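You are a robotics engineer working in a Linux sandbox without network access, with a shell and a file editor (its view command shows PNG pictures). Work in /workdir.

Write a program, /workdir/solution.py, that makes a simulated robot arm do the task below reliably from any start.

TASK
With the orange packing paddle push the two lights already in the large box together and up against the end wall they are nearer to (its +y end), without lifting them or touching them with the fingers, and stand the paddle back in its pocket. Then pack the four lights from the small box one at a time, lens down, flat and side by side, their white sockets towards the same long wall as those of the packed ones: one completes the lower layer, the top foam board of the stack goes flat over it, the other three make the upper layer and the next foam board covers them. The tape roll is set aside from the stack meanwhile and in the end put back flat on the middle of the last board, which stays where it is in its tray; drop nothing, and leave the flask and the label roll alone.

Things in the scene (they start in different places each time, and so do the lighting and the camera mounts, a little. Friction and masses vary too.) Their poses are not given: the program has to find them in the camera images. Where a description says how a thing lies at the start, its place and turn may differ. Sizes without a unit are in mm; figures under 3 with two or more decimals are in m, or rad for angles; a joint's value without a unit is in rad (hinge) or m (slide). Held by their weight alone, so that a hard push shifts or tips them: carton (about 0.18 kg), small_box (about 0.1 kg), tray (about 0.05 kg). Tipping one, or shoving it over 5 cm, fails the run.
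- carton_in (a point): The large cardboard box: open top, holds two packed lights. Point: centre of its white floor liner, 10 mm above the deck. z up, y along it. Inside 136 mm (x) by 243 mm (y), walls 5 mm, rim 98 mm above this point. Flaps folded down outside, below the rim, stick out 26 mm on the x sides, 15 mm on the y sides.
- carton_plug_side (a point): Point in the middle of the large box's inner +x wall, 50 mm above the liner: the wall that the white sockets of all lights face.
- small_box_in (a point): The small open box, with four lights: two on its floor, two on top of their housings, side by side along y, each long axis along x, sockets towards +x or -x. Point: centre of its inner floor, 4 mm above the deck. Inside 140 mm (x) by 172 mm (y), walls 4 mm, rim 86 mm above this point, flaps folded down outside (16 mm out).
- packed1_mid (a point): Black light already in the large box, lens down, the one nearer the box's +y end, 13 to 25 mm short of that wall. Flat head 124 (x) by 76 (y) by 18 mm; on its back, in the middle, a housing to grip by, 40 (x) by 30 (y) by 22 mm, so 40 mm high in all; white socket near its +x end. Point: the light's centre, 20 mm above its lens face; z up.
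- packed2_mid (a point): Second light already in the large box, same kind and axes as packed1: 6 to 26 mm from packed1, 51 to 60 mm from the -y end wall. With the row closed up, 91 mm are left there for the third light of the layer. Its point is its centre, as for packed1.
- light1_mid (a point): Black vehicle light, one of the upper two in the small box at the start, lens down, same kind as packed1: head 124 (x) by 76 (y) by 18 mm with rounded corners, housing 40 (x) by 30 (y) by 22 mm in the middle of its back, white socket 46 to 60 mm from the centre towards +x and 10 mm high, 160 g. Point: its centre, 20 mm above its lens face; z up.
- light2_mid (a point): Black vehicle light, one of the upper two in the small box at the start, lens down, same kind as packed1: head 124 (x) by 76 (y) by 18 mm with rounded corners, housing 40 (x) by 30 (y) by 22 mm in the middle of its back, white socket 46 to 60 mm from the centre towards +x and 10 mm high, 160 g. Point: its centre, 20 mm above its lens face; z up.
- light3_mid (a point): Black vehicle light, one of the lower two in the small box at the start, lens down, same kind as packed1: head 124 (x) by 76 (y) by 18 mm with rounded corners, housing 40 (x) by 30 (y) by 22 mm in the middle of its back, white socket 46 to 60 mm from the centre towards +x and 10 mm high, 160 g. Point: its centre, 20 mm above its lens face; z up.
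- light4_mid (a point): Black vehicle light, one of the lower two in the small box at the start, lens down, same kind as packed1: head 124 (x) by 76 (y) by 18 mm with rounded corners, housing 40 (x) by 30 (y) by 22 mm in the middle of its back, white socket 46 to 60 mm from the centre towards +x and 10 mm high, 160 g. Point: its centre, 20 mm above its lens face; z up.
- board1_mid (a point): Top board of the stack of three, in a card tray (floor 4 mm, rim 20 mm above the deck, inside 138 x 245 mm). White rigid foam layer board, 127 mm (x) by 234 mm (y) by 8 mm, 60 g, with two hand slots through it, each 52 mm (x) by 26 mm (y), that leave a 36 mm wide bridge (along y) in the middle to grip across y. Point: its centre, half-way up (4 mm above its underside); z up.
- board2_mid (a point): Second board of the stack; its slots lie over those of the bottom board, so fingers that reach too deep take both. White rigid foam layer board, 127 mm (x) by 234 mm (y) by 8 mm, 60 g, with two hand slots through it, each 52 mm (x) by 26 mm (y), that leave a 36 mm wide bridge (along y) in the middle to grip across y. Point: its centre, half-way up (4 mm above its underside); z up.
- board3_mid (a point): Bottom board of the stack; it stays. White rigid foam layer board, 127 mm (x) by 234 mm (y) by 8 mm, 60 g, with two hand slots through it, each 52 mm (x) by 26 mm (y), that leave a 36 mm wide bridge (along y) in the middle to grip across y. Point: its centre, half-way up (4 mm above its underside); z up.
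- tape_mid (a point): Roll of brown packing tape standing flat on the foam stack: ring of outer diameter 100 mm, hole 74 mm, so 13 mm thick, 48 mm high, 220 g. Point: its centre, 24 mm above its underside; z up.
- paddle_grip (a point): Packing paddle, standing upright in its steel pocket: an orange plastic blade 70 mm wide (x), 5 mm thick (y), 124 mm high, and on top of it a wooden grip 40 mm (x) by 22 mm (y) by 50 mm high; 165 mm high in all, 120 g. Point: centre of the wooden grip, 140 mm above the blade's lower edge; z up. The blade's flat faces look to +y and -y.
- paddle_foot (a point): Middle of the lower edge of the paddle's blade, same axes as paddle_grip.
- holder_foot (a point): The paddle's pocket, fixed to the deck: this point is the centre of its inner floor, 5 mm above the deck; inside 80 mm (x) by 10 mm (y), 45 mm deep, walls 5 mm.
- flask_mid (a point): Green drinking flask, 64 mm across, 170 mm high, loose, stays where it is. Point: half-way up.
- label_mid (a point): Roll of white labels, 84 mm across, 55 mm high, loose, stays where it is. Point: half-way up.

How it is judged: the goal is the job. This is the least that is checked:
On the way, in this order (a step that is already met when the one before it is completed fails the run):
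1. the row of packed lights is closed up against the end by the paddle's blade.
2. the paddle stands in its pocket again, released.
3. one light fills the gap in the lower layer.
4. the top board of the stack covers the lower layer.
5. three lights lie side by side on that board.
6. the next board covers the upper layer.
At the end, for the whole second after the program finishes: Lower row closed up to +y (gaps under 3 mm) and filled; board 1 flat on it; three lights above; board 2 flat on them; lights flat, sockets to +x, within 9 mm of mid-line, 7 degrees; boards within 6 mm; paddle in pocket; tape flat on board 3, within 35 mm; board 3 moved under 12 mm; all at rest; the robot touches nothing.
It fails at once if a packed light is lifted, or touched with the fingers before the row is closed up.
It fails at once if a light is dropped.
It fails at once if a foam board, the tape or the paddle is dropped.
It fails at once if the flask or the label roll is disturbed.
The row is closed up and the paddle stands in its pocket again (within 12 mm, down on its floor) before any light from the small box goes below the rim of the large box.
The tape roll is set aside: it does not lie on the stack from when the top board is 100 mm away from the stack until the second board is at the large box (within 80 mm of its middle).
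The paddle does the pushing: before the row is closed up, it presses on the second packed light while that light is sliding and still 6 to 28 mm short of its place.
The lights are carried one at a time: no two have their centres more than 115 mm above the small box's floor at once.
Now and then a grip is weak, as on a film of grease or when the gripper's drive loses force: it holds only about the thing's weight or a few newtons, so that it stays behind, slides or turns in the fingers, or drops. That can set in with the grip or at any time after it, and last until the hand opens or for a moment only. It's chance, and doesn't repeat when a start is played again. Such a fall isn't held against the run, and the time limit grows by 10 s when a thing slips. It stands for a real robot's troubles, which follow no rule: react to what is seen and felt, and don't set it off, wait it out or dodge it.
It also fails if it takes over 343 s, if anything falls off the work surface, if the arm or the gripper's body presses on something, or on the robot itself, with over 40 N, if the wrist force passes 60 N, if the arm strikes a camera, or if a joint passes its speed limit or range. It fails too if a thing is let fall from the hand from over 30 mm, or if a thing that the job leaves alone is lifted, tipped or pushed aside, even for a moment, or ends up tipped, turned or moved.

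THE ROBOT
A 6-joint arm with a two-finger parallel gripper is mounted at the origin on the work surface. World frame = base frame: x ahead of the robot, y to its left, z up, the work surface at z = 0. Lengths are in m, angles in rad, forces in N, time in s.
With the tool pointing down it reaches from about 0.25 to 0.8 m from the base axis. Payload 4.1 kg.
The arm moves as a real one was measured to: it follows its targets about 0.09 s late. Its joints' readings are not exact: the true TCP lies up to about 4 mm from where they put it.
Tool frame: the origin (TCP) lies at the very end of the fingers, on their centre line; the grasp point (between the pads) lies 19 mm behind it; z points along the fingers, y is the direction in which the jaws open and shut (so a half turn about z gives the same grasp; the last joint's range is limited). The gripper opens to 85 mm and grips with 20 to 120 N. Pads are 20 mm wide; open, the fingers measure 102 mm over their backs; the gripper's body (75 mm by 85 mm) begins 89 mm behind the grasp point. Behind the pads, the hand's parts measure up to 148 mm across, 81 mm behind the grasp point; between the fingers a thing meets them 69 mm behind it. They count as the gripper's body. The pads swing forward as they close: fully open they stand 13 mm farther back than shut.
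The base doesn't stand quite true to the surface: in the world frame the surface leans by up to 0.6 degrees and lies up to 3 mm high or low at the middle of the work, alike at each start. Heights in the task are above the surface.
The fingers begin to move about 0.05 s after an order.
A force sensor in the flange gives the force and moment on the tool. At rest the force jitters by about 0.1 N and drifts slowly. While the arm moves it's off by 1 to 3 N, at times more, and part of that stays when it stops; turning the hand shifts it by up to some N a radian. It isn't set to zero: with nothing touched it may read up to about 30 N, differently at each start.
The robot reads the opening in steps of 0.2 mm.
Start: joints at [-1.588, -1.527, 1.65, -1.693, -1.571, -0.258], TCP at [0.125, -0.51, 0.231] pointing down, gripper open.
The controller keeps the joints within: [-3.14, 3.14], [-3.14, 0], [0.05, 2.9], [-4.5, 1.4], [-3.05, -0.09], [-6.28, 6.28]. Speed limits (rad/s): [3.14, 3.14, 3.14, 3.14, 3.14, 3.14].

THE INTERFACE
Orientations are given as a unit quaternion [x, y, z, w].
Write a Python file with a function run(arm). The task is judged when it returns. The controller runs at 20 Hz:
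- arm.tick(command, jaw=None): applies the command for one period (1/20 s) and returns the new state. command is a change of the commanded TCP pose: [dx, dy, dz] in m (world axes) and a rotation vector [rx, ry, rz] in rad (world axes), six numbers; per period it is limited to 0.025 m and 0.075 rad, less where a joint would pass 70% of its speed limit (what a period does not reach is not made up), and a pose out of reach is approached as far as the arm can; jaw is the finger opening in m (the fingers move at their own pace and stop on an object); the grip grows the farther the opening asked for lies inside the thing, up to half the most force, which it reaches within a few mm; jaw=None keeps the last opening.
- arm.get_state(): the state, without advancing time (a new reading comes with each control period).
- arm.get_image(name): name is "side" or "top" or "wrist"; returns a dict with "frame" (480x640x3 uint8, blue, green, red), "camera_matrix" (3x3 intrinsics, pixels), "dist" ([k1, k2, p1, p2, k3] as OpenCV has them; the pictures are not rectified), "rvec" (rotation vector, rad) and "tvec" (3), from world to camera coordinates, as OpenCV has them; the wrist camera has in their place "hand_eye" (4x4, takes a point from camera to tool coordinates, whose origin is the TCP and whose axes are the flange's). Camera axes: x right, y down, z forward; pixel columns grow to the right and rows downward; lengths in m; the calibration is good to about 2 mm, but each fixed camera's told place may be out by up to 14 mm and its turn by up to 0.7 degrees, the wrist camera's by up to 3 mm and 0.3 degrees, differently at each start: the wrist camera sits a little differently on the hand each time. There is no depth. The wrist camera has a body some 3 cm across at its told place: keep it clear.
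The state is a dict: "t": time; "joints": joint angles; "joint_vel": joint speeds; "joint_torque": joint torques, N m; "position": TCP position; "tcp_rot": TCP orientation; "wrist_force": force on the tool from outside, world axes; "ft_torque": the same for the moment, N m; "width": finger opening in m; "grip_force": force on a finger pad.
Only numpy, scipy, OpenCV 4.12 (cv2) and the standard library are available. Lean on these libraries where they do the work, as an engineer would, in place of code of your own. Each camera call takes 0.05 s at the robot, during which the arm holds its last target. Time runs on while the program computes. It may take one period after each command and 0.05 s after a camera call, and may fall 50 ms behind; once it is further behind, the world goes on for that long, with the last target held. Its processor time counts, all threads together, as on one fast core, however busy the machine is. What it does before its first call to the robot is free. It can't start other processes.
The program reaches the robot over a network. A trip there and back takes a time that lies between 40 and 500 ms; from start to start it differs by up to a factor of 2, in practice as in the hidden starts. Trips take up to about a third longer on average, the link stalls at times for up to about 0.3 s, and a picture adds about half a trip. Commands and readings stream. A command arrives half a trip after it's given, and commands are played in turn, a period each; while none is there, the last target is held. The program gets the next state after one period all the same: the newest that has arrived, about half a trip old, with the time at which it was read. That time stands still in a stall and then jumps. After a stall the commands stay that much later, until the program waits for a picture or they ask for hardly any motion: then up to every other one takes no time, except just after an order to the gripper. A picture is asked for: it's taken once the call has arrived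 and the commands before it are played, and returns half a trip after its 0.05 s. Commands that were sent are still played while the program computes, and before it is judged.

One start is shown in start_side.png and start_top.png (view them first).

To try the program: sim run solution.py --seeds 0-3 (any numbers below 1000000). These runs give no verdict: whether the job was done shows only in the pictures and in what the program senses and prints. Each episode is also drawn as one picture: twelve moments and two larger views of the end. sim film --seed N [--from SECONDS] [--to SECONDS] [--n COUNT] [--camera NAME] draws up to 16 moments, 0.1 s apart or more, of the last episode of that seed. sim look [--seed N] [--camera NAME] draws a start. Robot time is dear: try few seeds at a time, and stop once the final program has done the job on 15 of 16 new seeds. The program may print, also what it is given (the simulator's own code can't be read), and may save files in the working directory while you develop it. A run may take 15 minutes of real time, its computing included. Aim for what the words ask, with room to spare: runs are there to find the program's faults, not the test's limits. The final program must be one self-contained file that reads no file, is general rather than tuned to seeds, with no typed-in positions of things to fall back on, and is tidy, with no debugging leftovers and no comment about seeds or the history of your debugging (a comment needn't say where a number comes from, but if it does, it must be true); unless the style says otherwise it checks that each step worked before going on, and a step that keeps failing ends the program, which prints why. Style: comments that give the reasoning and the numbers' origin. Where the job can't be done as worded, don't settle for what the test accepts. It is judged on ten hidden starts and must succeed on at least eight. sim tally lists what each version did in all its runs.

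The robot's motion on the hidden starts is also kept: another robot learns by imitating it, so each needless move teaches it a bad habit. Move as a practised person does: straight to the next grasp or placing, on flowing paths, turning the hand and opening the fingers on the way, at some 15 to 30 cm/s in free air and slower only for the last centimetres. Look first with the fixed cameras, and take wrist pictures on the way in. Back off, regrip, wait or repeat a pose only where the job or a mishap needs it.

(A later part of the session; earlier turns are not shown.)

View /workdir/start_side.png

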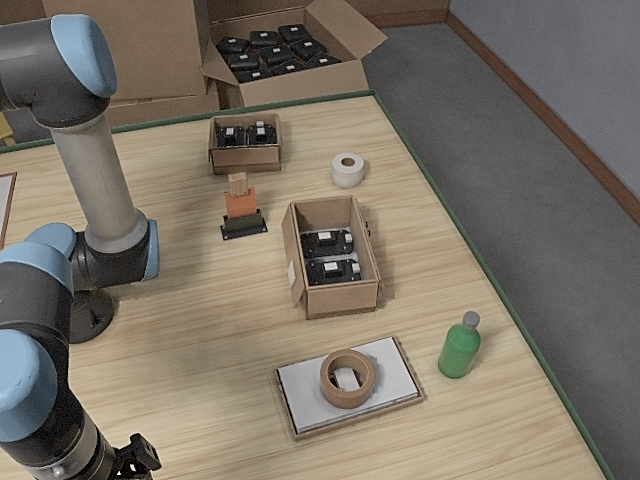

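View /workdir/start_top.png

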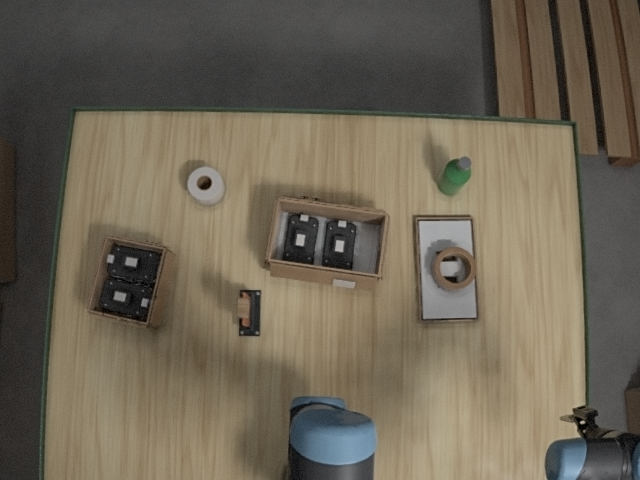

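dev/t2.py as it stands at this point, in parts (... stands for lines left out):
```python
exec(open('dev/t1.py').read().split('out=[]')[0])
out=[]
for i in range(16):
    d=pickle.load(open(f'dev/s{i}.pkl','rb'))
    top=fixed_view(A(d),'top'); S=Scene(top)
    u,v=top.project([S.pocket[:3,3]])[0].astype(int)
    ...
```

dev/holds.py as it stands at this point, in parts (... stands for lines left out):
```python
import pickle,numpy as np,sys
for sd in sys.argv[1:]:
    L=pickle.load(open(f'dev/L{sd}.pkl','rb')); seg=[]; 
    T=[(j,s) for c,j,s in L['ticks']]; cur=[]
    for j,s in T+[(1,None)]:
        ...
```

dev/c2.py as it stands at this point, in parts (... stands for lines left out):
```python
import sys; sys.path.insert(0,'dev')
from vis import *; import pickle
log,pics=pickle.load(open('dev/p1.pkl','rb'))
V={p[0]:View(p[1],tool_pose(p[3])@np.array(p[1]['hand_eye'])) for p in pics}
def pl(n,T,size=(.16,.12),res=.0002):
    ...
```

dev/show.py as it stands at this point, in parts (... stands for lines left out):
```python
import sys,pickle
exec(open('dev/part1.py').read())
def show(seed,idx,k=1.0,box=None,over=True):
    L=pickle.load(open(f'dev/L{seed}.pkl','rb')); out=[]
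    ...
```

```bash
cd /workdir; python3 - <<'E'
s=open('solution.py').read()
def rep(a,b,n=1):
    global s
    assert s.count(a)>=1,a
    s=s.replace(a,b)
rep('''    points = resample(np.arange(n + 3) * t[-1] / n, t, path)
    return (points[:-2] + points[1:-1] + points[2:]) / 3 if n < 2 else (
        np.vstack([points[:1], points[:-3]]) + points[:-2] + points[1:-1]) / 3
''','''    points = resample(np.arange(n + 3) * t[-1] / n, t, path)
    return (points[:-2] + points[1:-1] + points[2:]) / 3        # averaging takes the jerk out
''')
rep('''# Colour is too blurred to measure by, but tells the rim from the flaps' edges beside it.
CARTON_IN_COLOUR = np.vstack([CARTON, seen_from(1, rectangle((136, 243), 0, WARM, -1, 10)),
                              seen_from(-1, rectangle((136, 243), 98, WARM, -1, 7))])
''','')
rep('''def pad_recess(width):''','''def carton_in_colour(floor):
    """The carton with its colourless contents, whose white floor is at that height. Colour is
    too blurred to measure by, but it tells the rim from the flaps' edges beside it."""
    return np.vstack([CARTON, seen_from(1, rectangle((136, 243), floor, WARM, -1, 10)),
                      seen_from(-1, rectangle((136, 243), 98, WARM, -1, 7))])


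def pad_recess(width):''')
rep("top.locate(CARTON_IN_COLOUR,","top.locate(carton_in_colour(0),")
rep('''    def block(self):
        """Its hull, a little enlarged."""
        x, y, z = np.add(self.size, (5, 5, 0))
        return corners((-x / 2, x / 2), (-y / 2, y / 2), (0, z))
''','''    def hulls(self):
        """Convex bodies around it, a little enlarged."""
        x, y, z = np.add(self.size, (5, 5, 0))
        return [corners((-x / 2, x / 2), (-y / 2, y / 2), (0, z))]
''')
rep('''    good_fit = 0.6          # the share of edge points that a true fit reaches
''','''    good_fit = 0.6          # a share of edge points that only a true fit reaches
    flat = 2.5              # degrees; a smaller tilt is taken for an error of the fit
''')
rep('''    def block(self):
        return np.vstack([circle(105, z, GREY, 0, 16)[:, :3] for z in (0, 48)])''','''    def hulls(self):
        return [np.vstack([circle(105, z, GREY, 0, 16)[:, :3] for z in (0, 48)])]''')
rep('name, size, model, good_fit = "tape", (100, 100, 48), TAPE, 0.55','name, size, model, good_fit, flat = "tape", (100, 100, 48), TAPE, 0.55, 7')
rep("A_TAPE.block()","A_TAPE.hulls()[0]")
rep('''    def points(self):
        return np.vstack([corners((-35, 0, 35)''','''    def hulls(self):
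        return [corners((-37, 37), (-5, 5), (0, 124)), corners((-22, 22), (-13, 13), (115, 165))]

    def points(self):
        return np.vstack([corners((-35, 0, 35)''')
rep("22, 62 if askew else 48, 1.25)","22, 56, 1.25)")
rep('''    def find_near(self, view, T):
        T, quality = self.refine(view, T)
        return T if quality > self.good_fit else None

''','''    def refine(self, view, T):
        # Its edges may be light or dark, so wood grain could pass for them: ask for orange too.
        T, quality = super().refine(view, T)
        uv = view.project(apply(T, corners((-28, 28), (0,), (70, 90, 110, 123))))
        red = cv2.remap(view.maps[RED], np.float32(uv[None]), None, cv2.INTER_LINEAR)[0]
        return T, quality * (np.sort(red)[-2] > ORANGE)

''')
rep("(red > 95) & clear","(red > ORANGE) & clear")
rep('''HALF_TURN = pose(yaw=np.pi)
''','''HALF_TURN = pose(yaw=np.pi)
ORANGE = 95             # in the RED channel: above the deck, the cardboard and the tape
''')
rep('''        self.hold = None            # opening and grip force while a load is watched
''','''        self.loaded = False
        self.hold = None            # opening and grip force, while the load is watched for slips
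''')
rep('''        self.hold = (self.width(), self.grip_force())
''','''        self.loaded, self.hold = True, (self.width(), self.grip_force())
''')
rep('''        return self.hold is not None and (abs(self.width() - self.hold[0]) > 0.3 or abs(self.grip_force() - self.hold[1]) > 2.5)
''','''        if self.hold is None:
            return self.loaded and self.is_empty()
        return abs(self.width() - self.hold[0]) > 0.3 or abs(self.grip_force() - self.hold[1]) > 2.5
''')
rep("        self.loose = [a, b, a @ shift(z=-40), b @ shift(z=-40)]\n","        self.loose = [a, b, a @ shift(z=-40), b @ shift(z=-40)]\n        self.floor = 0              # the height of the white floor in the carton, mm\n")
a=s.index("# ---------------------------------------------------------------------------------------\n# Picking")
s=s[:a]+'''# ---------------------------------------------------------------------------------------
# Picking, carrying and placing, with the checks and the remedies

TRIES = 5
DROP = 1                # mm; the arm is stiff, so a load is let go this far above its place
RIM = 98                # mm; the carton's rim above its liner


class Handler:
    """Moves one thing at a time to its place."""

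    def __init__(self, arm):
        self.hand = Hand(arm)
        shot = arm.get_image("top")
        self.hand.calibrate()
        self.scene = Scene(View(shot, inv(rigid(np.ravel(shot["tvec"]), np.ravel(shot["rvec"])))))
        self.kind = None            # what is being handled
        self.grasp = None           # how
        self.in_hand = None         # its pose in tool axes
        self.rest = None            # where it stands or stood, until the hand has left that place
        self.way_out = None         # the first move away from there, if not straight up

    # -- paths

    def room(self, qs):
        """The least room, in mm, that the hand and its load have at those coordinates."""
        points, skip = hand_points(self.hand.jaw), ()
        if self.hand.loaded:
            points, skip = np.vstack([points, apply(self.in_hand, self.kind.points())]), (self.kind.name,)
        points = np.vstack([apply(hand_pose(q), points) for q in qs])
        return min(self.scene.clearance(points, skip).min(), points[:, 2].min() / MM)

    def room_at_work(self, tool, opening):
        """The same for the hand alone, inside a box or at the thing."""
        points = apply(tool, hand_points(opening))
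        return self.scene.clearance(points, (self.kind.name, "stack"), hollow=True).min()

    def above(self, q, least, gap):
        """q raised by at least least, and until everything is gap away (both mm)."""
        raised = [with_z(q, q[2] + rise * MM) for rise in range(least, 260, 4)]
        return next((q for q in raised if self.room([q]) >= gap), raised[-1])

    def aim(self, tool):
        """Hand coordinates for a tool pose, turning the short way unless that winds the wrist up."""
        q = coordinates(tool, self.hand.q[3])
        q[3] -= 2 * np.pi * np.sign(q[3]) * (abs(q[3]) > 1.45 * np.pi)
        return q

    def aim_load(self, T):
        return self.aim(T @ inv(self.in_hand))

    def load_pose(self):
        return self.hand.pose() @ self.in_hand

    def turn_cost(self, q):
        """Degrees of turning, and a little for leaving the middle of the wrist's range."""
        return (abs(q[3] - self.hand.q[3]) + 0.3 * abs(q[3])) / DEG

    def better_way_round(self, T):
        """For a load that looks the same after a half turn: that turn or none, to place it at T."""
        return min((np.eye(4), HALF_TURN), key=lambda turn: self.turn_cost(self.aim_load(T @ turn))
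                   + 20 * max(0, 15 - self.room_at_work(T @ turn @ inv(self.in_hand), self.grasp.width)))

    def arc(self, goal, sink=5):
        """Up until clear, then in one arc to the goal, no higher than the things on the way
        demand, and coming down on it by at least sink mm."""
        start = self.hand.q
        out = start if self.way_out is None else self.way_out
        leave = self.above(out, 0 if self.rest is None else 14 if self.hand.loaded else 24, 7)
        distance, wanted, options = max(norm((goal - leave)[:2]), MM), min(14, self.room([goal])), []
        for rise, cut in [(rise, cut) for rise in range(0, 200, 15) for cut in (0.16, 0.07)]:
            height = max(leave[2] + min(25 * MM, distance / 3), goal[2] + min(sink * MM, distance / 6)) + rise * MM
            a, b, share = with_z(leave, height), with_z(goal, height), min(cut / distance, 0.45)
            path = curve(leave, a, a + share * (b - a), b - share * (b - a), b, goal)
            room = self.room(path[16:-8:5])
            options.append((path, min(room, wanted) - 0.03 * rise))
            if room >= wanted:
                break
        self.way_out = None
        return np.vstack([curve(start, out, leave), best(options)[0]])

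    def way_down(self, entry, *rest):
        """To the entry, arriving there in line with what follows, and on to the end."""
        start = self.hand.q
        if not rest:
            return curve(start, entry)
        back = entry - rest[0]
        lead = entry + back / max(norm(back[:3]), MM) * max(start[2] - entry[2], 0) / 2
        return np.vstack([curve(start, lead, entry), curve(entry, *rest)])

    # -- with an empty hand

    def choose_grasp(self, T, target):
        """The grasp that has room at T and at the target, if given, with the least turn and tilt."""
        def cost(grasp):
            tools = [place @ grasp.tool for place in (T, target) if place is not None]
            q, room = self.aim(tools[0]), min(self.room_at_work(tool, grasp.opening) for tool in tools)
            over_deck = (apply(tools[0], hand_points(grasp.opening))[:, 2].min() - self.scene.deck_height(q)) / MM
            slant = max(np.arccos(np.clip(-tool[2, 2], -1, 1)) for tool in tools) / DEG
            return (grasp.cost + 1.5 * slant + 0.2 * self.turn_cost(q) + 40 * norm((q - self.hand.q)[:2])
                    + 0.5 * max(20 - room, 0) + 10 * max(3 - room, 0) + 30 * max(1 - over_deck, 0))

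        return min(self.kind.grasps(tilt_of(T) > 1), key=cost)

    def fly(self, goal, opening):
        """Goes to the goal, opening the fingers on the way, and takes a picture."""
        hand, start = self.hand, self.hand.q

        def open_fingers(q):
            if norm((q - start)[:2]) > 15 * MM:
                hand.jaw = opening

        hand.follow(self.arc(goal), on_the_way=open_fingers)
        self.rest = None
        if abs(hand.width() - opening) > 1:
            hand.move_jaw(opening)
        return hand.picture()

    def pick(self, T):
        q = self.aim(T @ self.grasp.tool)
        # The hand is in line with the thing before the fingertips pass its top.
        depth = self.kind.size[2] - self.grasp.tool[2, 3] / MM
        self.hand.follow(self.way_down(drawn_back(q, max(depth + 8, 25)), q), NEAR_SPEED, landing=4)
        self.close(T)

    def close(self, T):
        hand, grasp = self.hand, self.grasp
        self.rest, self.in_hand = T, inv(hand.pose()) @ T
        for _ in range(TRIES):
            hand.move_jaw(grasp.width - FULL_SQUEEZE)
            hand.wait(1)
            if hand.is_empty() or not -9 < hand.width() - grasp.width < 2:
                raise Mishap(f"the fingers closed to {hand.width():.0f} mm, not on the {self.kind.name}")
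            if hand.grip_force() > 40:
                return hand.watch()
            print(f"the grip on the {self.kind.name} is weak: gripping again")
            hand.move_jaw(grasp.width + 6)
        raise Failure("the gripper does not grip")

    # -- with a load

    def inspect(self):
        """Takes a picture and measures the load in the hand, where it can slide along the pads
        and turn about the jaw axis, but do little else."""
        hand, kind = self.hand, self.kind
        view = hand.picture()
        if hand.is_empty() or hand.width() < self.grasp.width - FULL_SQUEEZE + 1:
            raise Mishap(f"the {kind.name} has fallen out of the fingers")
        doubt, tool = hand.has_slipped() or self.grasp.cost > 0, hand.measured()
        expected, sigma = tool @ self.in_hand, (3, 0.7, 3, 0.7, 4, 0.7)
        fits = [view.fit(kind.edges(view, expected), expected, sigma, pivot=tool)]
        if doubt or fits[0][1] < kind.good_fit + 0.1:
            half = -apply(self.in_hand, np.vstack(kind.hulls()))[:, 2].min() / MM / 2      # of what the pads cover
            slid = tool @ shift(z=half) @ self.in_hand
            for T in view.hunt(kind.edges(view, expected), slid, tool, (12, 0, abs(half) + 4, 0, 35, 0), (3, 2, 1.3, 0.8), 800):
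                fits.append(view.fit(kind.edges(view, T), T, sigma, pivot=tool))
        seen, quality = best(fits)
        moved, turned = norm(offset(expected, seen)), angle_between(expected, seen)
        # Unless something was felt, small differences are more likely errors of the fit.
        if quality > kind.good_fit and (doubt or moved > 3 or turned > 3):
            print(f"the {kind.name} has moved {moved:.0f} mm and turned {turned:.0f} degrees in the fingers")
            self.in_hand = inv(tool) @ seen
        hand.watch()
        for hull in kind.hulls():
            view.block(apply(tool @ self.in_hand, hull))
        return view

    def lower(self, path, speed=NEAR_SPEED):
        """Follows a path to a place. For the last 20 mm the grip is eased, so that a load that
        lands early slides in the fingers before the force gets large."""
        hand = self.hand

        def ease(q):
            if norm((q - path[-1])[:3]) < 20 * MM:
                hand.hold, hand.jaw = None, self.grasp.width - self.grasp.light_squeeze

        hand.follow(path, speed, 8, 2.5, ease)

    def let_go(self, margin):
        self.hand.loaded, self.hand.hold = False, None
        self.hand.move_jaw(self.grasp.width + margin)

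    def release(self, margin=10):
        """Opens the fingers by margin mm and returns a picture of the thing where it was left."""
        self.rest = self.load_pose() @ shift(z=-DROP)
        self.let_go(margin)
        self.way_out = drawn_back(self.hand.q, 25) if tilt_of(self.hand.pose()) > 5 else None
        return self.hand.picture(0)

    def regrip(self):
        """Stands the load back where it was lifted from and takes a fresh grip. The fingers
        open only a little, so that it cannot fall over."""
        hand, q = self.hand, self.aim_load(self.rest @ shift(z=DROP))
        print(f"the {self.kind.name} slipped on lifting: setting it back to grip it again")
        hand.hold = None
        if hand.q[2] > q[2] + MM:
            self.lower(self.way_down(with_z(q, hand.q[2] - 0.25 * (hand.q[2] - q[2])), q))
        self.let_go(6)
        hand.follow([self.aim(self.rest @ self.grasp.tool)], NEAR_SPEED, landing=2.5)
        self.close(self.rest)

    def after_trouble(self, trouble):
        """Looks at the load after a slip or a bump on the way, and sees to it."""
        hand = self.hand
        if isinstance(trouble, Bump):
            print(f"the {self.kind.name} met something: lifting it to look again")
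            hand.hold, hand.jaw = None, self.grasp.width - FULL_SQUEEZE
            hand.wait(3)
            hand.follow([with_z(hand.q, hand.q[2] + 15 * MM)])
        view = self.inspect()
        if (isinstance(trouble, Slip) and self.rest is not None and tilt_of(self.rest) < 3
                and norm(offset(self.rest, self.load_pose())[:2]) < 15):
            self.regrip()
        return view

    def carry(self, goal):
        """Takes the load to the goal pose and returns a picture taken there."""
        for _ in range(2 * TRIES):
            try:
                self.hand.follow(self.arc(self.aim_load(goal)), take_off=8)
            except (Slip, Bump) as trouble:
                self.after_trouble(trouble)
            else:
                self.rest = None
                return self.inspect()
        raise Failure(f"the {self.kind.name} keeps slipping or meeting things")

    def put(self, hover, route, lower=None):
        """Carries the load to the hover pose and lowers it along the poses that route makes of
        the picture taken there. The first of them is where it must be in line with its place."""
        hand, view = self.hand, self.carry(hover)
        for _ in range(TRIES):
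            qs = [self.aim_load(T) for T in route(view)]
            if self.kind is A_LIGHT and self.room_at_work(hand_pose(qs[-1]), self.grasp.width + 10) < 2:
                self.set_down()
                raise Mishap("the light sat too much askew in the fingers to go into the carton")
            try:
                return (lower or self.lower)(self.way_down(*[q for q in qs[:-1] if q[2] < hand.q[2]], qs[-1]))
            except Slip as trouble:
                view = self.after_trouble(trouble)
            except Bump as trouble:
                self.after_trouble(trouble)
                view = self.carry(hover)
        raise Failure(f"the {self.kind.name} does not go into its place")

    def put_in_the_open(self, T):
        """Where there is room to spare the load goes down in one movement, without a picture."""
        try:
            self.lower(np.vstack([self.arc(self.aim_load(T @ shift(z=25)), 20), self.aim_load(T @ shift(z=DROP))]), FREE_SPEED)
        except (Slip, Bump) as trouble:
            self.after_trouble(trouble)
            self.put(T @ shift(z=30), lambda view: [T @ shift(z=15), T @ shift(z=DROP)])

    def set_down(self):
        self.put_in_the_open(self.scene.free_spot(self.load_pose(), 75))
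        self.release()

    # -- looking again

    def settled(self, T):
        """A fit with its errors of tilt and height taken out, where the thing plainly lies flat."""
        if tilt_of(T) > self.kind.flat:
            return T
        if self.kind is not A_TAPE:
            return level(T)
        # A ring shows its range poorly, but there are few things it can lie on.
        stack = self.scene.stack[2, 3]
        z = min((self.scene.deck_height(T[:3, 3]), stack + 8 * MM, stack + 24 * MM), key=lambda z: abs(z - T[2, 3]))
        return pose(*T[:2, 3], z if abs(z - T[2, 3]) < 6 * MM else T[2, 3], yaw_of(T))

    def fits_near(self, view, T):
        """Good fits of the thing at T or, failing that, within about 15 mm and 15 degrees."""
        kind = self.kind
        fits = [kind.refine(view, T)]
        if fits[0][1] < kind.good_fit + 0.1 and len(kind.edges(view, T)) > 20:
            fits += [kind.refine(view, G) for G in view.hunt(kind.edges(view, T), T, T, (15, 15, 8, 15, 15, 15), (4, 3, 2, 1.3, 1))]
        return [fit for fit in fits if fit[1] > kind.good_fit]

    def see_again(self, view, T):
        fits = self.fits_near(view, T)
        if not fits:
            raise Mishap(f"the {self.kind.name} is not where it should be")
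        return self.settled(best(fits)[0])

    def track_carton(self, view, reach=0, sigma=SEEN_BEFORE):
        scene, T = self.scene, self.scene.carton
        model = carton_in_colour(scene.floor)
        for limit, turn in ((reach, 4), (4, 1)) if reach else ():
            T = view.search(view.visible(model, T), T, limit, turn)
        T, quality = view.fit(view.visible(CARTON, T), T, sigma, (4, 3, 2))
        if quality > 0.6:
            scene.carton = T
        return quality > 0.6

    def find_again(self, likely, others):
        """Looks from above for a thing that has been lost: at the likely poses, then all
        around the hand. others are things of its kind that must not be taken for it."""
        hand, kind = self.hand, self.kind
        if hand.loaded and not hand.is_empty():
            hand.hold = None
            likely = [self.load_pose(), *likely]
        self.let_go(12)
        centre = level(hand.measured())
        likely = [T for T in (self.rest, *likely) if T is not None and norm(offset(centre, T)[:2]) < 150]
        self.rest = centre

        def new(fits):
            return [(T, quality + T[2, 3]) for T, quality in fits if quality > kind.good_fit and not any(
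                norm(offset(K, T)[:2]) < 20 and abs(offset(K, T)[2]) < 4.5 + 8 * (kind is A_LIGHT) and tilt_of(T) < 6 for K in others)]

        for height, turn in ((0.21, 0), (0.30, np.pi / 2)):
            view = self.fly(np.r_[centre[:2, 3], max(height, hand.q[2]), hand.q[3] - turn * np.sign(hand.q[3]), 0, 0], 80)
            if norm(offset(self.scene.carton, centre)[:2]) < 150:
                self.track_carton(view, 12)
            fits = new(fit for T in likely for fit in self.fits_near(view, T))
            if not fits or best(fits)[1] < 0.85:
                for K in others if kind is A_BOARD else ():
                    for uv in view.project(apply(K, kind.model[:, :3])).round().astype(int):
                        cv2.circle(view.clear, uv, 4, 0, -1)
                fits += new(kind.refine(view, T) for T in kind.find_fallen(view, centre))
            if fits:
                return self.settled(best(fits)[0])
        raise Failure(f"the {kind.name} is lost, or lies in a way in which it cannot be gripped")

    # -- one thing, from start to finish

    def handle(self, kind, T, see, deliver, is_done, target=None, others=()):
        """Takes the thing from about T, measured by see(view, T), and has deliver() put it in
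        its place and return the picture of it there, until is_done(pose) is true."""
        self.kind, origin = kind, T
        for attempt in range(TRIES):
            try:
                self.grasp = self.choose_grasp(T, target)
                hover = self.above(drawn_back(self.aim(T @ self.grasp.tool), 45), 25, 25)
                view, expected = self.fly(hover, self.grasp.opening), T
                T = self.see_again(view, T) if attempt and T is not self.scene.pocket else see(view, T)
                if T is None:
                    raise Mishap(f"the {kind.name} is not where it should be")
                if angle_between(expected, T) > 120:
                    self.grasp.tool = HALF_TURN @ self.grasp.tool
                self.pick(T)
                T = self.see_again(deliver(), self.rest)
            except Mishap as mishap:
                print(mishap)
                T = self.find_again([origin] if target is None else [origin, target], others)
                print(f"found the {kind.name} at {np.round(T[:3, 3], 3)}, tilted {tilt_of(T):.0f} degrees")
            if kind is A_PADDLE and self.stands_in_pocket(T):
                T = self.scene.pocket
            if is_done(T):
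                return T
        raise Failure(f"the {kind.name} is not in its place after {TRIES} tries")

    def stands_in_pocket(self, T):
        return norm(offset(self.scene.pocket, T)) < 12 and tilt_of(T) < 12


# ---------------------------------------------------------------------------------------
# The job. Places in the carton are in mm from the middle of its liner.

END_WALL = 121.5
PITCH = 76              # a light's width
ROW = END_WALL - PITCH * np.array([0.5, 1.5, 2.5])      # the middles of the lights in a closed row
BLADE_LIFT = 7          # the blade passes over the liner and still meets the 18 mm high head


class Job(Handler):
    def __init__(self, arm):
        super().__init__(arm)
        self.pocket_seen = self.carton_seen = self.row_closed = False
        self.boards_packed = []

    def in_carton(self, x, y, z):
        return level(self.scene.carton @ shift(x, y, z))

    def lies_at(self, T, place, limits, period=2 * np.pi):
        """Whether the thing lies flat at that place in the carton, to within limits (mm)."""
        error = offset(self.in_carton(*place), T)
        turn = wrap(yaw_of(T) - yaw_of(self.scene.carton), period) / DEG
        print(f"{self.kind.name}: {np.round(error, 1)} mm and {turn:.1f} degrees from its place, tilt {tilt_of(T):.1f}")
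        return np.all(np.abs(error) < limits) and abs(turn) < 4 and tilt_of(T) < 1

    # -- the paddle

    def see_pocket(self, view, _):
        scene = self.scene
        if not self.pocket_seen:
            guess = view.search(view.visible(POCKET, scene.pocket), scene.pocket, 40, 6)
            view.block(apply(guess, A_PADDLE.hulls()[1]))
            pocket, quality = view.locate(POCKET, guess, FIRST_SIGHT, 6, 2)
            if quality < 0.5:
                raise Failure("the wrist camera does not show the paddle's pocket")
            scene.correct(pocket[:3, 3] - scene.pocket[:3, 3])
            scene.pocket, self.pocket_seen = level(pocket), True
        return scene.pocket

    def see_row(self, view):
        """Measures the carton and the packed lights and returns the two gaps."""
        scene, before = self.scene, self.scene.carton
        if not self.track_carton(view, *((10, SEEN_BEFORE) if self.carton_seen else (20, FIRST_SIGHT))) and not self.carton_seen:
            raise Failure("the wrist camera does not show the carton")
        self.carton_seen = True
        inside = view.outline(apply(scene.carton, corners((-68, 68), (-END_WALL, END_WALL), (RIM,))))
        # The lights are where they were, or as far on as the blade has pushed them.
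        least, row = offset(scene.carton, self.load_pose())[1] + 2.5 + PITCH / 2, []
        for T in scene.packed[::-1]:
            x, y, _ = offset(before, T)
            T, quality = view.locate(LIGHT, scene.carton @ shift(x, max(y, least)), (5, 5, 0.3, 0.2, 0.2, 3), 12, 6, inside)
            if quality < 0.5:
                raise Failure("the wrist camera does not show the packed lights")
            least, row = offset(scene.carton, T)[1] + PITCH, [T, *row]
        scene.packed = row
        first, second = (offset(scene.carton, T)[1] for T in row)
        return ROW[0] - first, first - second - PITCH

    def push_row(self):
        scene, hand = self.scene, self.hand
        turn, further = self.better_way_round(self.in_carton(0, -92, BLADE_LIFT)), 1.0

        def blade(y, z):
            return self.in_carton(offset(scene.carton, scene.packed[1])[0], y, z) @ turn

        def route(view):
            self.see_row(view)
            # Down half-way between the end wall and the light, then forward in the same sweep.
            y = (offset(scene.carton, scene.packed[1])[1] - PITCH / 2 - END_WALL) / 2
            return [blade(y, RIM + 4), blade(y, 50), blade(y, BLADE_LIFT), blade(y + 30, BLADE_LIFT), end()]

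        def end():
            return blade(ROW[1] - PITCH / 2 - 2.5 + further, BLADE_LIFT)

        def push(path):
            hand.follow(path, NEAR_SPEED, landing=1.3)

        self.put(blade(-92, RIM + 18), route, push)
        for _ in range(TRIES):
            gaps = self.see_row(self.inspect())
            print(f"gaps in the row: {gaps[0]:.1f} and {gaps[1]:.1f} mm")
            if max(gaps) < 1.5:
                self.row_closed = True
                break
            further += sum(gaps)
            hand.hold = None
            push([self.aim_load(end())])
        else:
            raise Failure("the row does not close up")
        # The blade leaves the light before it rises, so that it cannot lift it.
        self.rest = self.in_carton(0, 0, 0) @ shift(*offset(scene.carton, end())[:2] - [0, 8]) @ turn
        self.way_out = self.aim_load(self.rest @ shift(z=BLADE_LIFT + 3))

    def use_paddle(self):
        scene = self.scene

        def deliver():
            # A paddle picked up from a fall goes back to its pocket first, for a proper grip.
            if not self.row_closed and self.grasp.cost == 0:
                self.push_row()
            turn = self.better_way_round(scene.pocket)

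            def route(view):
                pocket = scene.pocket
                if self.grasp.cost > 0:
                    pocket = level(view.locate(POCKET, pocket, SEEN_BEFORE, 4)[0])
                return [pocket @ shift(z=z) @ turn for z in (50, DROP)]

            self.put(scene.pocket @ shift(z=62) @ turn, route)
            return self.release(20)

        self.handle(A_PADDLE, scene.pocket, self.see_pocket, deliver,
                    lambda T: T is scene.pocket and self.row_closed, scene.pocket)
        print("the paddle stands in its pocket")

    # -- lights, boards and tape

    def pack_light(self, y, z, aside):
        """Packs the next light at y on the floor at z. It goes down aside mm away from its place,
        clear of the wall or its neighbour, and closes in at the end."""
        scene = self.scene

        def route(view):
            self.track_carton(view)
            return [self.in_carton(0, *place) for place in ((y + aside, RIM + 4), (y + aside, z + 30), (y + aside, z + 5), (y, z + DROP))]

        def deliver():
            self.put(self.in_carton(0, y + aside, RIM + 18), route)
            view = self.release()
            self.track_carton(view)
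            return view

        start = scene.loose.pop(0)
        scene.packed.append(self.handle(A_LIGHT, start, A_LIGHT.find_near, deliver, lambda T: self.lies_at(T, (0, y, z), (5, 2.5, 4)),
                                        others=scene.packed + scene.loose))

    def pack_board(self, layer, z):
        """Lays the board from that layer of the stack (the bottom one is 0) on the lights at z."""
        scene = self.scene

        def see(view, expected):
            T = A_BOARD.find_near(view, expected)
            if T is not None and abs(offset(expected, T)[2]) < 4:
                scene.stack = level(T) @ shift(z=-8 * layer)
                return level(T)
            return None

        def deliver():
            turn = self.better_way_round(self.in_carton(0, 0, z))

            def route(view):
                self.track_carton(view)
                return [self.in_carton(0, 0, height) @ turn for height in (RIM + 4, z + DROP)]

            # The picture is taken 35 mm short, where the board leaves the far end wall in sight.
            side = 1 if offset(scene.carton, self.load_pose())[1] > 0 else -1
            self.put(self.in_carton(0, 35 * side, RIM + 25) @ turn, route)
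            return self.release()

        others = [scene.stack @ shift(z=8 * (layer - 1)), *self.boards_packed]
        self.boards_packed.append(self.handle(A_BOARD, scene.stack @ shift(z=8 * layer), see, deliver,
                                              lambda T: self.lies_at(T, (0, 0, z), (5, 5, 3.5), np.pi), others=others))
        scene.floor = z + 8

    def move_tape(self, place, see, is_done):
        scene = self.scene

        def deliver():
            self.put_in_the_open(pose(*place()[:3, 3], yaw_of(self.load_pose())))
            return self.release(20)

        def note_and_check(T):
            scene.tape = T
            return tilt_of(T) < 1 and is_done(T)

        self.handle(A_TAPE, scene.tape, see, deliver, note_and_check, pose(*place()[:3, 3], yaw_of(scene.tape)))

    def set_tape_aside(self):
        scene = self.scene
        spot = scene.free_spot(scene.tape, 50, ("tape",))

        def see(view, expected):
            # The board under the roll shows the height better than the roll does.
            tape = view.search(view.visible(TAPE, expected), expected, 20)
            beside = 1 - view.outline(apply(tape, A_TAPE.hulls()[0]))
            board, quality = view.locate(BOARD, scene.stack @ shift(z=16), FIRST_SIGHT, 15, 3, beside)
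            if quality > A_BOARD.good_fit:
                scene.stack = level(board) @ shift(z=-16)
            tape = A_TAPE.find_near(view, at_height(tape, scene.stack[2, 3] + 24 * MM))
            return None if tape is None else level(tape)

        self.move_tape(lambda: at_height(spot, scene.deck_height(spot[:3, 3])), see,
                       lambda T: T[2, 3] < 10 * MM and scene.clearance(T[None, :3, 3], ("tape",))[0] > 70)
        print("the tape is set aside")

    def put_tape_back(self):
        scene = self.scene

        def see(view, expected):
            tape = A_TAPE.find_near(view, expected)
            return None if tape is None else level(tape)

        self.move_tape(lambda: scene.stack @ shift(z=8), see, lambda T: norm(offset(scene.stack @ shift(z=8), T)) < 12)
        print(f"the tape lies {norm(offset(scene.stack, scene.tape)[:2]):.1f} mm from the middle of the last board")

    def run(self):
        self.use_paddle()
        self.pack_light(ROW[2] - 0.5, 0, -6)
        self.set_tape_aside()
        self.pack_board(2, 40)
        # The upper layer shares the 15 mm of spare length, a little more of it going to the last gap.
        self.pack_light(80.5, 48, -4)
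        self.pack_light(1.5, 48, -4)
        self.pack_light(-79, 48, 0)
        self.pack_board(1, 88)
        self.put_tape_back()
        self.hand.follow([with_z(self.hand.q, self.hand.q[2] + 60 * MM)])


def run(arm):
    try:
        Job(arm).run()
        print("done")
    except (Failure, Mishap) as reason:
        print(f"stopped: {reason}")
'''
open('solution.py','w').write(s)

w=open('dev/wrap.py').read()
w=w.replace("_run=run",'''_ins=Handler.inspect
_run=run''')
open('dev/wrap.py','w').write(w)
E
sed -i 's#\${2:-dev/part1.py dev/part2.py dev/part3.py}#solution.py $2#' dev/go.sh; sed -i "s#exec(open('dev/part1.py').read())#exec(open('solution.py').read())#" dev/show.py
cat > dev/t1.py <<'E'
exec(open('solution.py').read())
import pickle,time
np.set_printoptions(precision=1,suppress=True,linewidth=200)
class A:
    def __init__(s,d): s.d=d
    def get_image(s,n): return s.d[n]
    def get_state(s): return s.d['s']
out=[]
for i in range(16):
    d=pickle.load(open(f'dev/s{i}.pkl','rb')); t=time.process_time()
    J=Job(A(d)); S=J.scene; h=J.hand; t1=time.process_time()-t
    print(i,'%.3f'%t1,apply(h.mount,[0,0,-.013])*1e3+[0,0,13],offset(S.carton,S.packed[0]),offset(S.carton,S.packed[1]),offset(S.stack,S.tape),[round(yaw_of(T)/DEG) for T in(S.carton,S.pocket,S.stack,S.small_box)],S.flask[:2,3]*1e3,S.roll[:2,3]*1e3,S.free_spot(S.tape,50,('tape',))[:2,3]*1e3-S.tape[:2,3]*1e3)
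E
python3 dev/t1.py
python3 - <<'E'
exec(open('solution.py').read())
import pickle
for sd in (0,2,3,4,5,6):
  L=pickle.load(open(f'dev/L{sd}.pkl','rb'))
  o=[]
  for i in (2,len(L['pics'])-4 if sd>3 else 11):
    v=View(L['pics'][i][1],np.eye(4)); r=cv2.blur(v.maps[2],(3,3))[:350]; o.append(np.percentile(r,[50,90,99,99.9,100]).round())
  print(sd,o)
log,pics=pickle.load(open('dev/p1.pkl','rb'))
v=View(pics[9][1],np.eye(4)); print(v.maps[2][250:300:10,10:30:5], v.maps[2][20:80:20,20:100:30])
E
```

```text
0 0.669 [ 2.2 -0.7  2. ] [-2.4 66.2  0. ] [ -1.4 -25.2   0. ] [ 5. 25. 24.] [-7, 6, -94, -85] [ 733.3 -216.6] [805.8 325. ] [-136.4 -156.6]
1 0.556 [2.2 2.  1. ] [-1.6 65.5  0. ] [ -0.  -25.6   0. ] [10.  0. 24.] [6, -6, 92, -92] [ 675.5 -201.2] [724.3 290.6] [ -91.2 -171.6]
2 0.503 [ 3.  -0.7  0.1] [-0.9 67.1  0. ] [  1.  -28.7  -0. ] [ 0. 20. 24.] [-6, 8, -95, -99] [ 720.1 -293.3] [759.8 268.8] [   1.8 -165. ]
3 0.548 [ 0.6 -0.3  2.1] [ 0.7 62.2  0. ] [ -0.6 -28.2  -0. ] [  0. -15.  24.] [1, -4, 97, -97] [ 698.2 -256.1] [692.  284.7] [-25.9 157.6]
4 0.512 [ 0.2 -0.  -1.6] [ 1.4 65.   0. ] [  0.2 -27.3   0. ] [-5.  0. 24.] [-7, 8, -90, 82] [ 707.4 -249.4] [741.2 242.2] [-54.8 152.8]
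5 0.553 [-1.3 -0.8 -1. ] [-1.8 67.3 -0. ] [  1.1 -28.    0. ] [ -5. -10.  24.] [-4, -2, -100, 80] [712.3 250.3] [ 709.8 -270.3] [ -49.6 -159.2]
6 0.529 [ 1.  -0.9  2.8] [-1.9 62.   0. ] [ -0.3 -29.2  -0. ] [ 0.  0. 24.] [-1, -7, 98, 88] [723.8 290.7] [ 703.2 -275.7] [  12.1 -158.1]
7 0.481 [1.  0.6 1.4] [-1.4 65.   0. ] [ -0. -28.   0.] [-10.  -5.  24.] [-3, 9, -107, -83] [ 703.8 -259. ] [673.5 236.2] [ 58.5 139.8]
8 0.521 [1.4 1.  1.7] [-1.9 63.8 -0. ] [ -1.9 -27.4   0. ] [ 0. 25. 24.] [4, -4, -93, 86] [745.7 284.3] [ 721.8 -295.4] [ 15.3 157.6]
9 0.609 [ 0.8 -1.3  1.2] [ 0.6 67.4  0. ] [  1.2 -27.5   0. ] [10. 15. 24.] [3, -3, -101, -81] [717.6 291.8] [ 745.6 -295.4] [ -22.4 -148.4]
10 0.551 [ 2.6  1.9 -0.9] [ 0.5 63.2  0. ] [ -1.8 -27.5   0. ] [ 0.  5. 24.] [-5, -7, -100, -81] [ 723.1 -271.6] [723.9 270.7] [ 60.9 151.6]
11 0.511 [ 3.1 -1.  -0.4] [-2.2 65.   0. ] [ -0.2 -28.2   0. ] [-10. -20.  24.] [-6, 3, 89, 83] [663.4 252.2] [ 593.8 -254.6] [   6.8 -149.3]
12 0.488 [-0.1  0.2  2.4] [ 1.2 68.   0. ] [  1.  -26.3   0. ] [-5. 25. 24.] [-5, -1, -100, 82] [ 729.1 -250.5] [739.2 316.9] [-47.1 176. ]
13 0.530 [ 0.9 -1.8  1.8] [ 0.9 68.5 -0. ] [  1.5 -29.4  -0. ] [ -5. -30.  24.] [-3, 0, 108, -101] [ 706.1 -249.2] [714.4 388.1] [-219.4  103.6]
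14 0.542 [ 2.1 -0.8  1.1] [ 0.8 65.1  0. ] [ -2.5 -28.7   0. ] [-10.  10.  24.] [5, -4, -105, 96] [ 674.1 -219.5] [688.7 340.6] [ -4.2 155.8]
15 0.505 [0.5 2.6 2.8] [ 0.3 64.8 -0. ] [  0.  -27.4   0. ] [  5. -10.  24.] [-6, -1, -93, -94] [714.  289.3] [ 691.7 -277.6] [   4.7 -165.3]
0 [array([ 46.,  68.,  79., 107., 156.]), array([ 45.,  55.,  89.,  98., 105.])]
2 [array([ 45.,  66.,  86., 116., 150.]), array([42., 51., 86., 89., 98.])]
3 [array([ 50.,  68.,  95., 132., 170.]), array([47., 55., 84., 87., 90.])]
4 [array([ 42.,  71.,  87., 112., 158.]), array([39., 48., 79., 82., 86.])]
5 [array([ 51.,  66.,  95., 130., 173.]), array([52., 61., 85., 87., 93.])]
6 [array([ 59.,  76.,  88., 124., 155.]), array([ 51.,  64.,  86.,  93., 112.])]
[[182.46165 188.21391 189.17166 186.69054]
 [176.8967  182.29822 179.78703 187.23781]
 [173.08783 174.2396  170.27487 181.3458 ]
 [170.68613 170.54309 165.09947 168.30658]
 [167.9719  164.33972 161.46434 158.211  ]] [[96.147545 82.44024  82.667175]
 [55.55656  83.76829  85.08311 ]
 [55.603676 91.26478  92.936806]]
```

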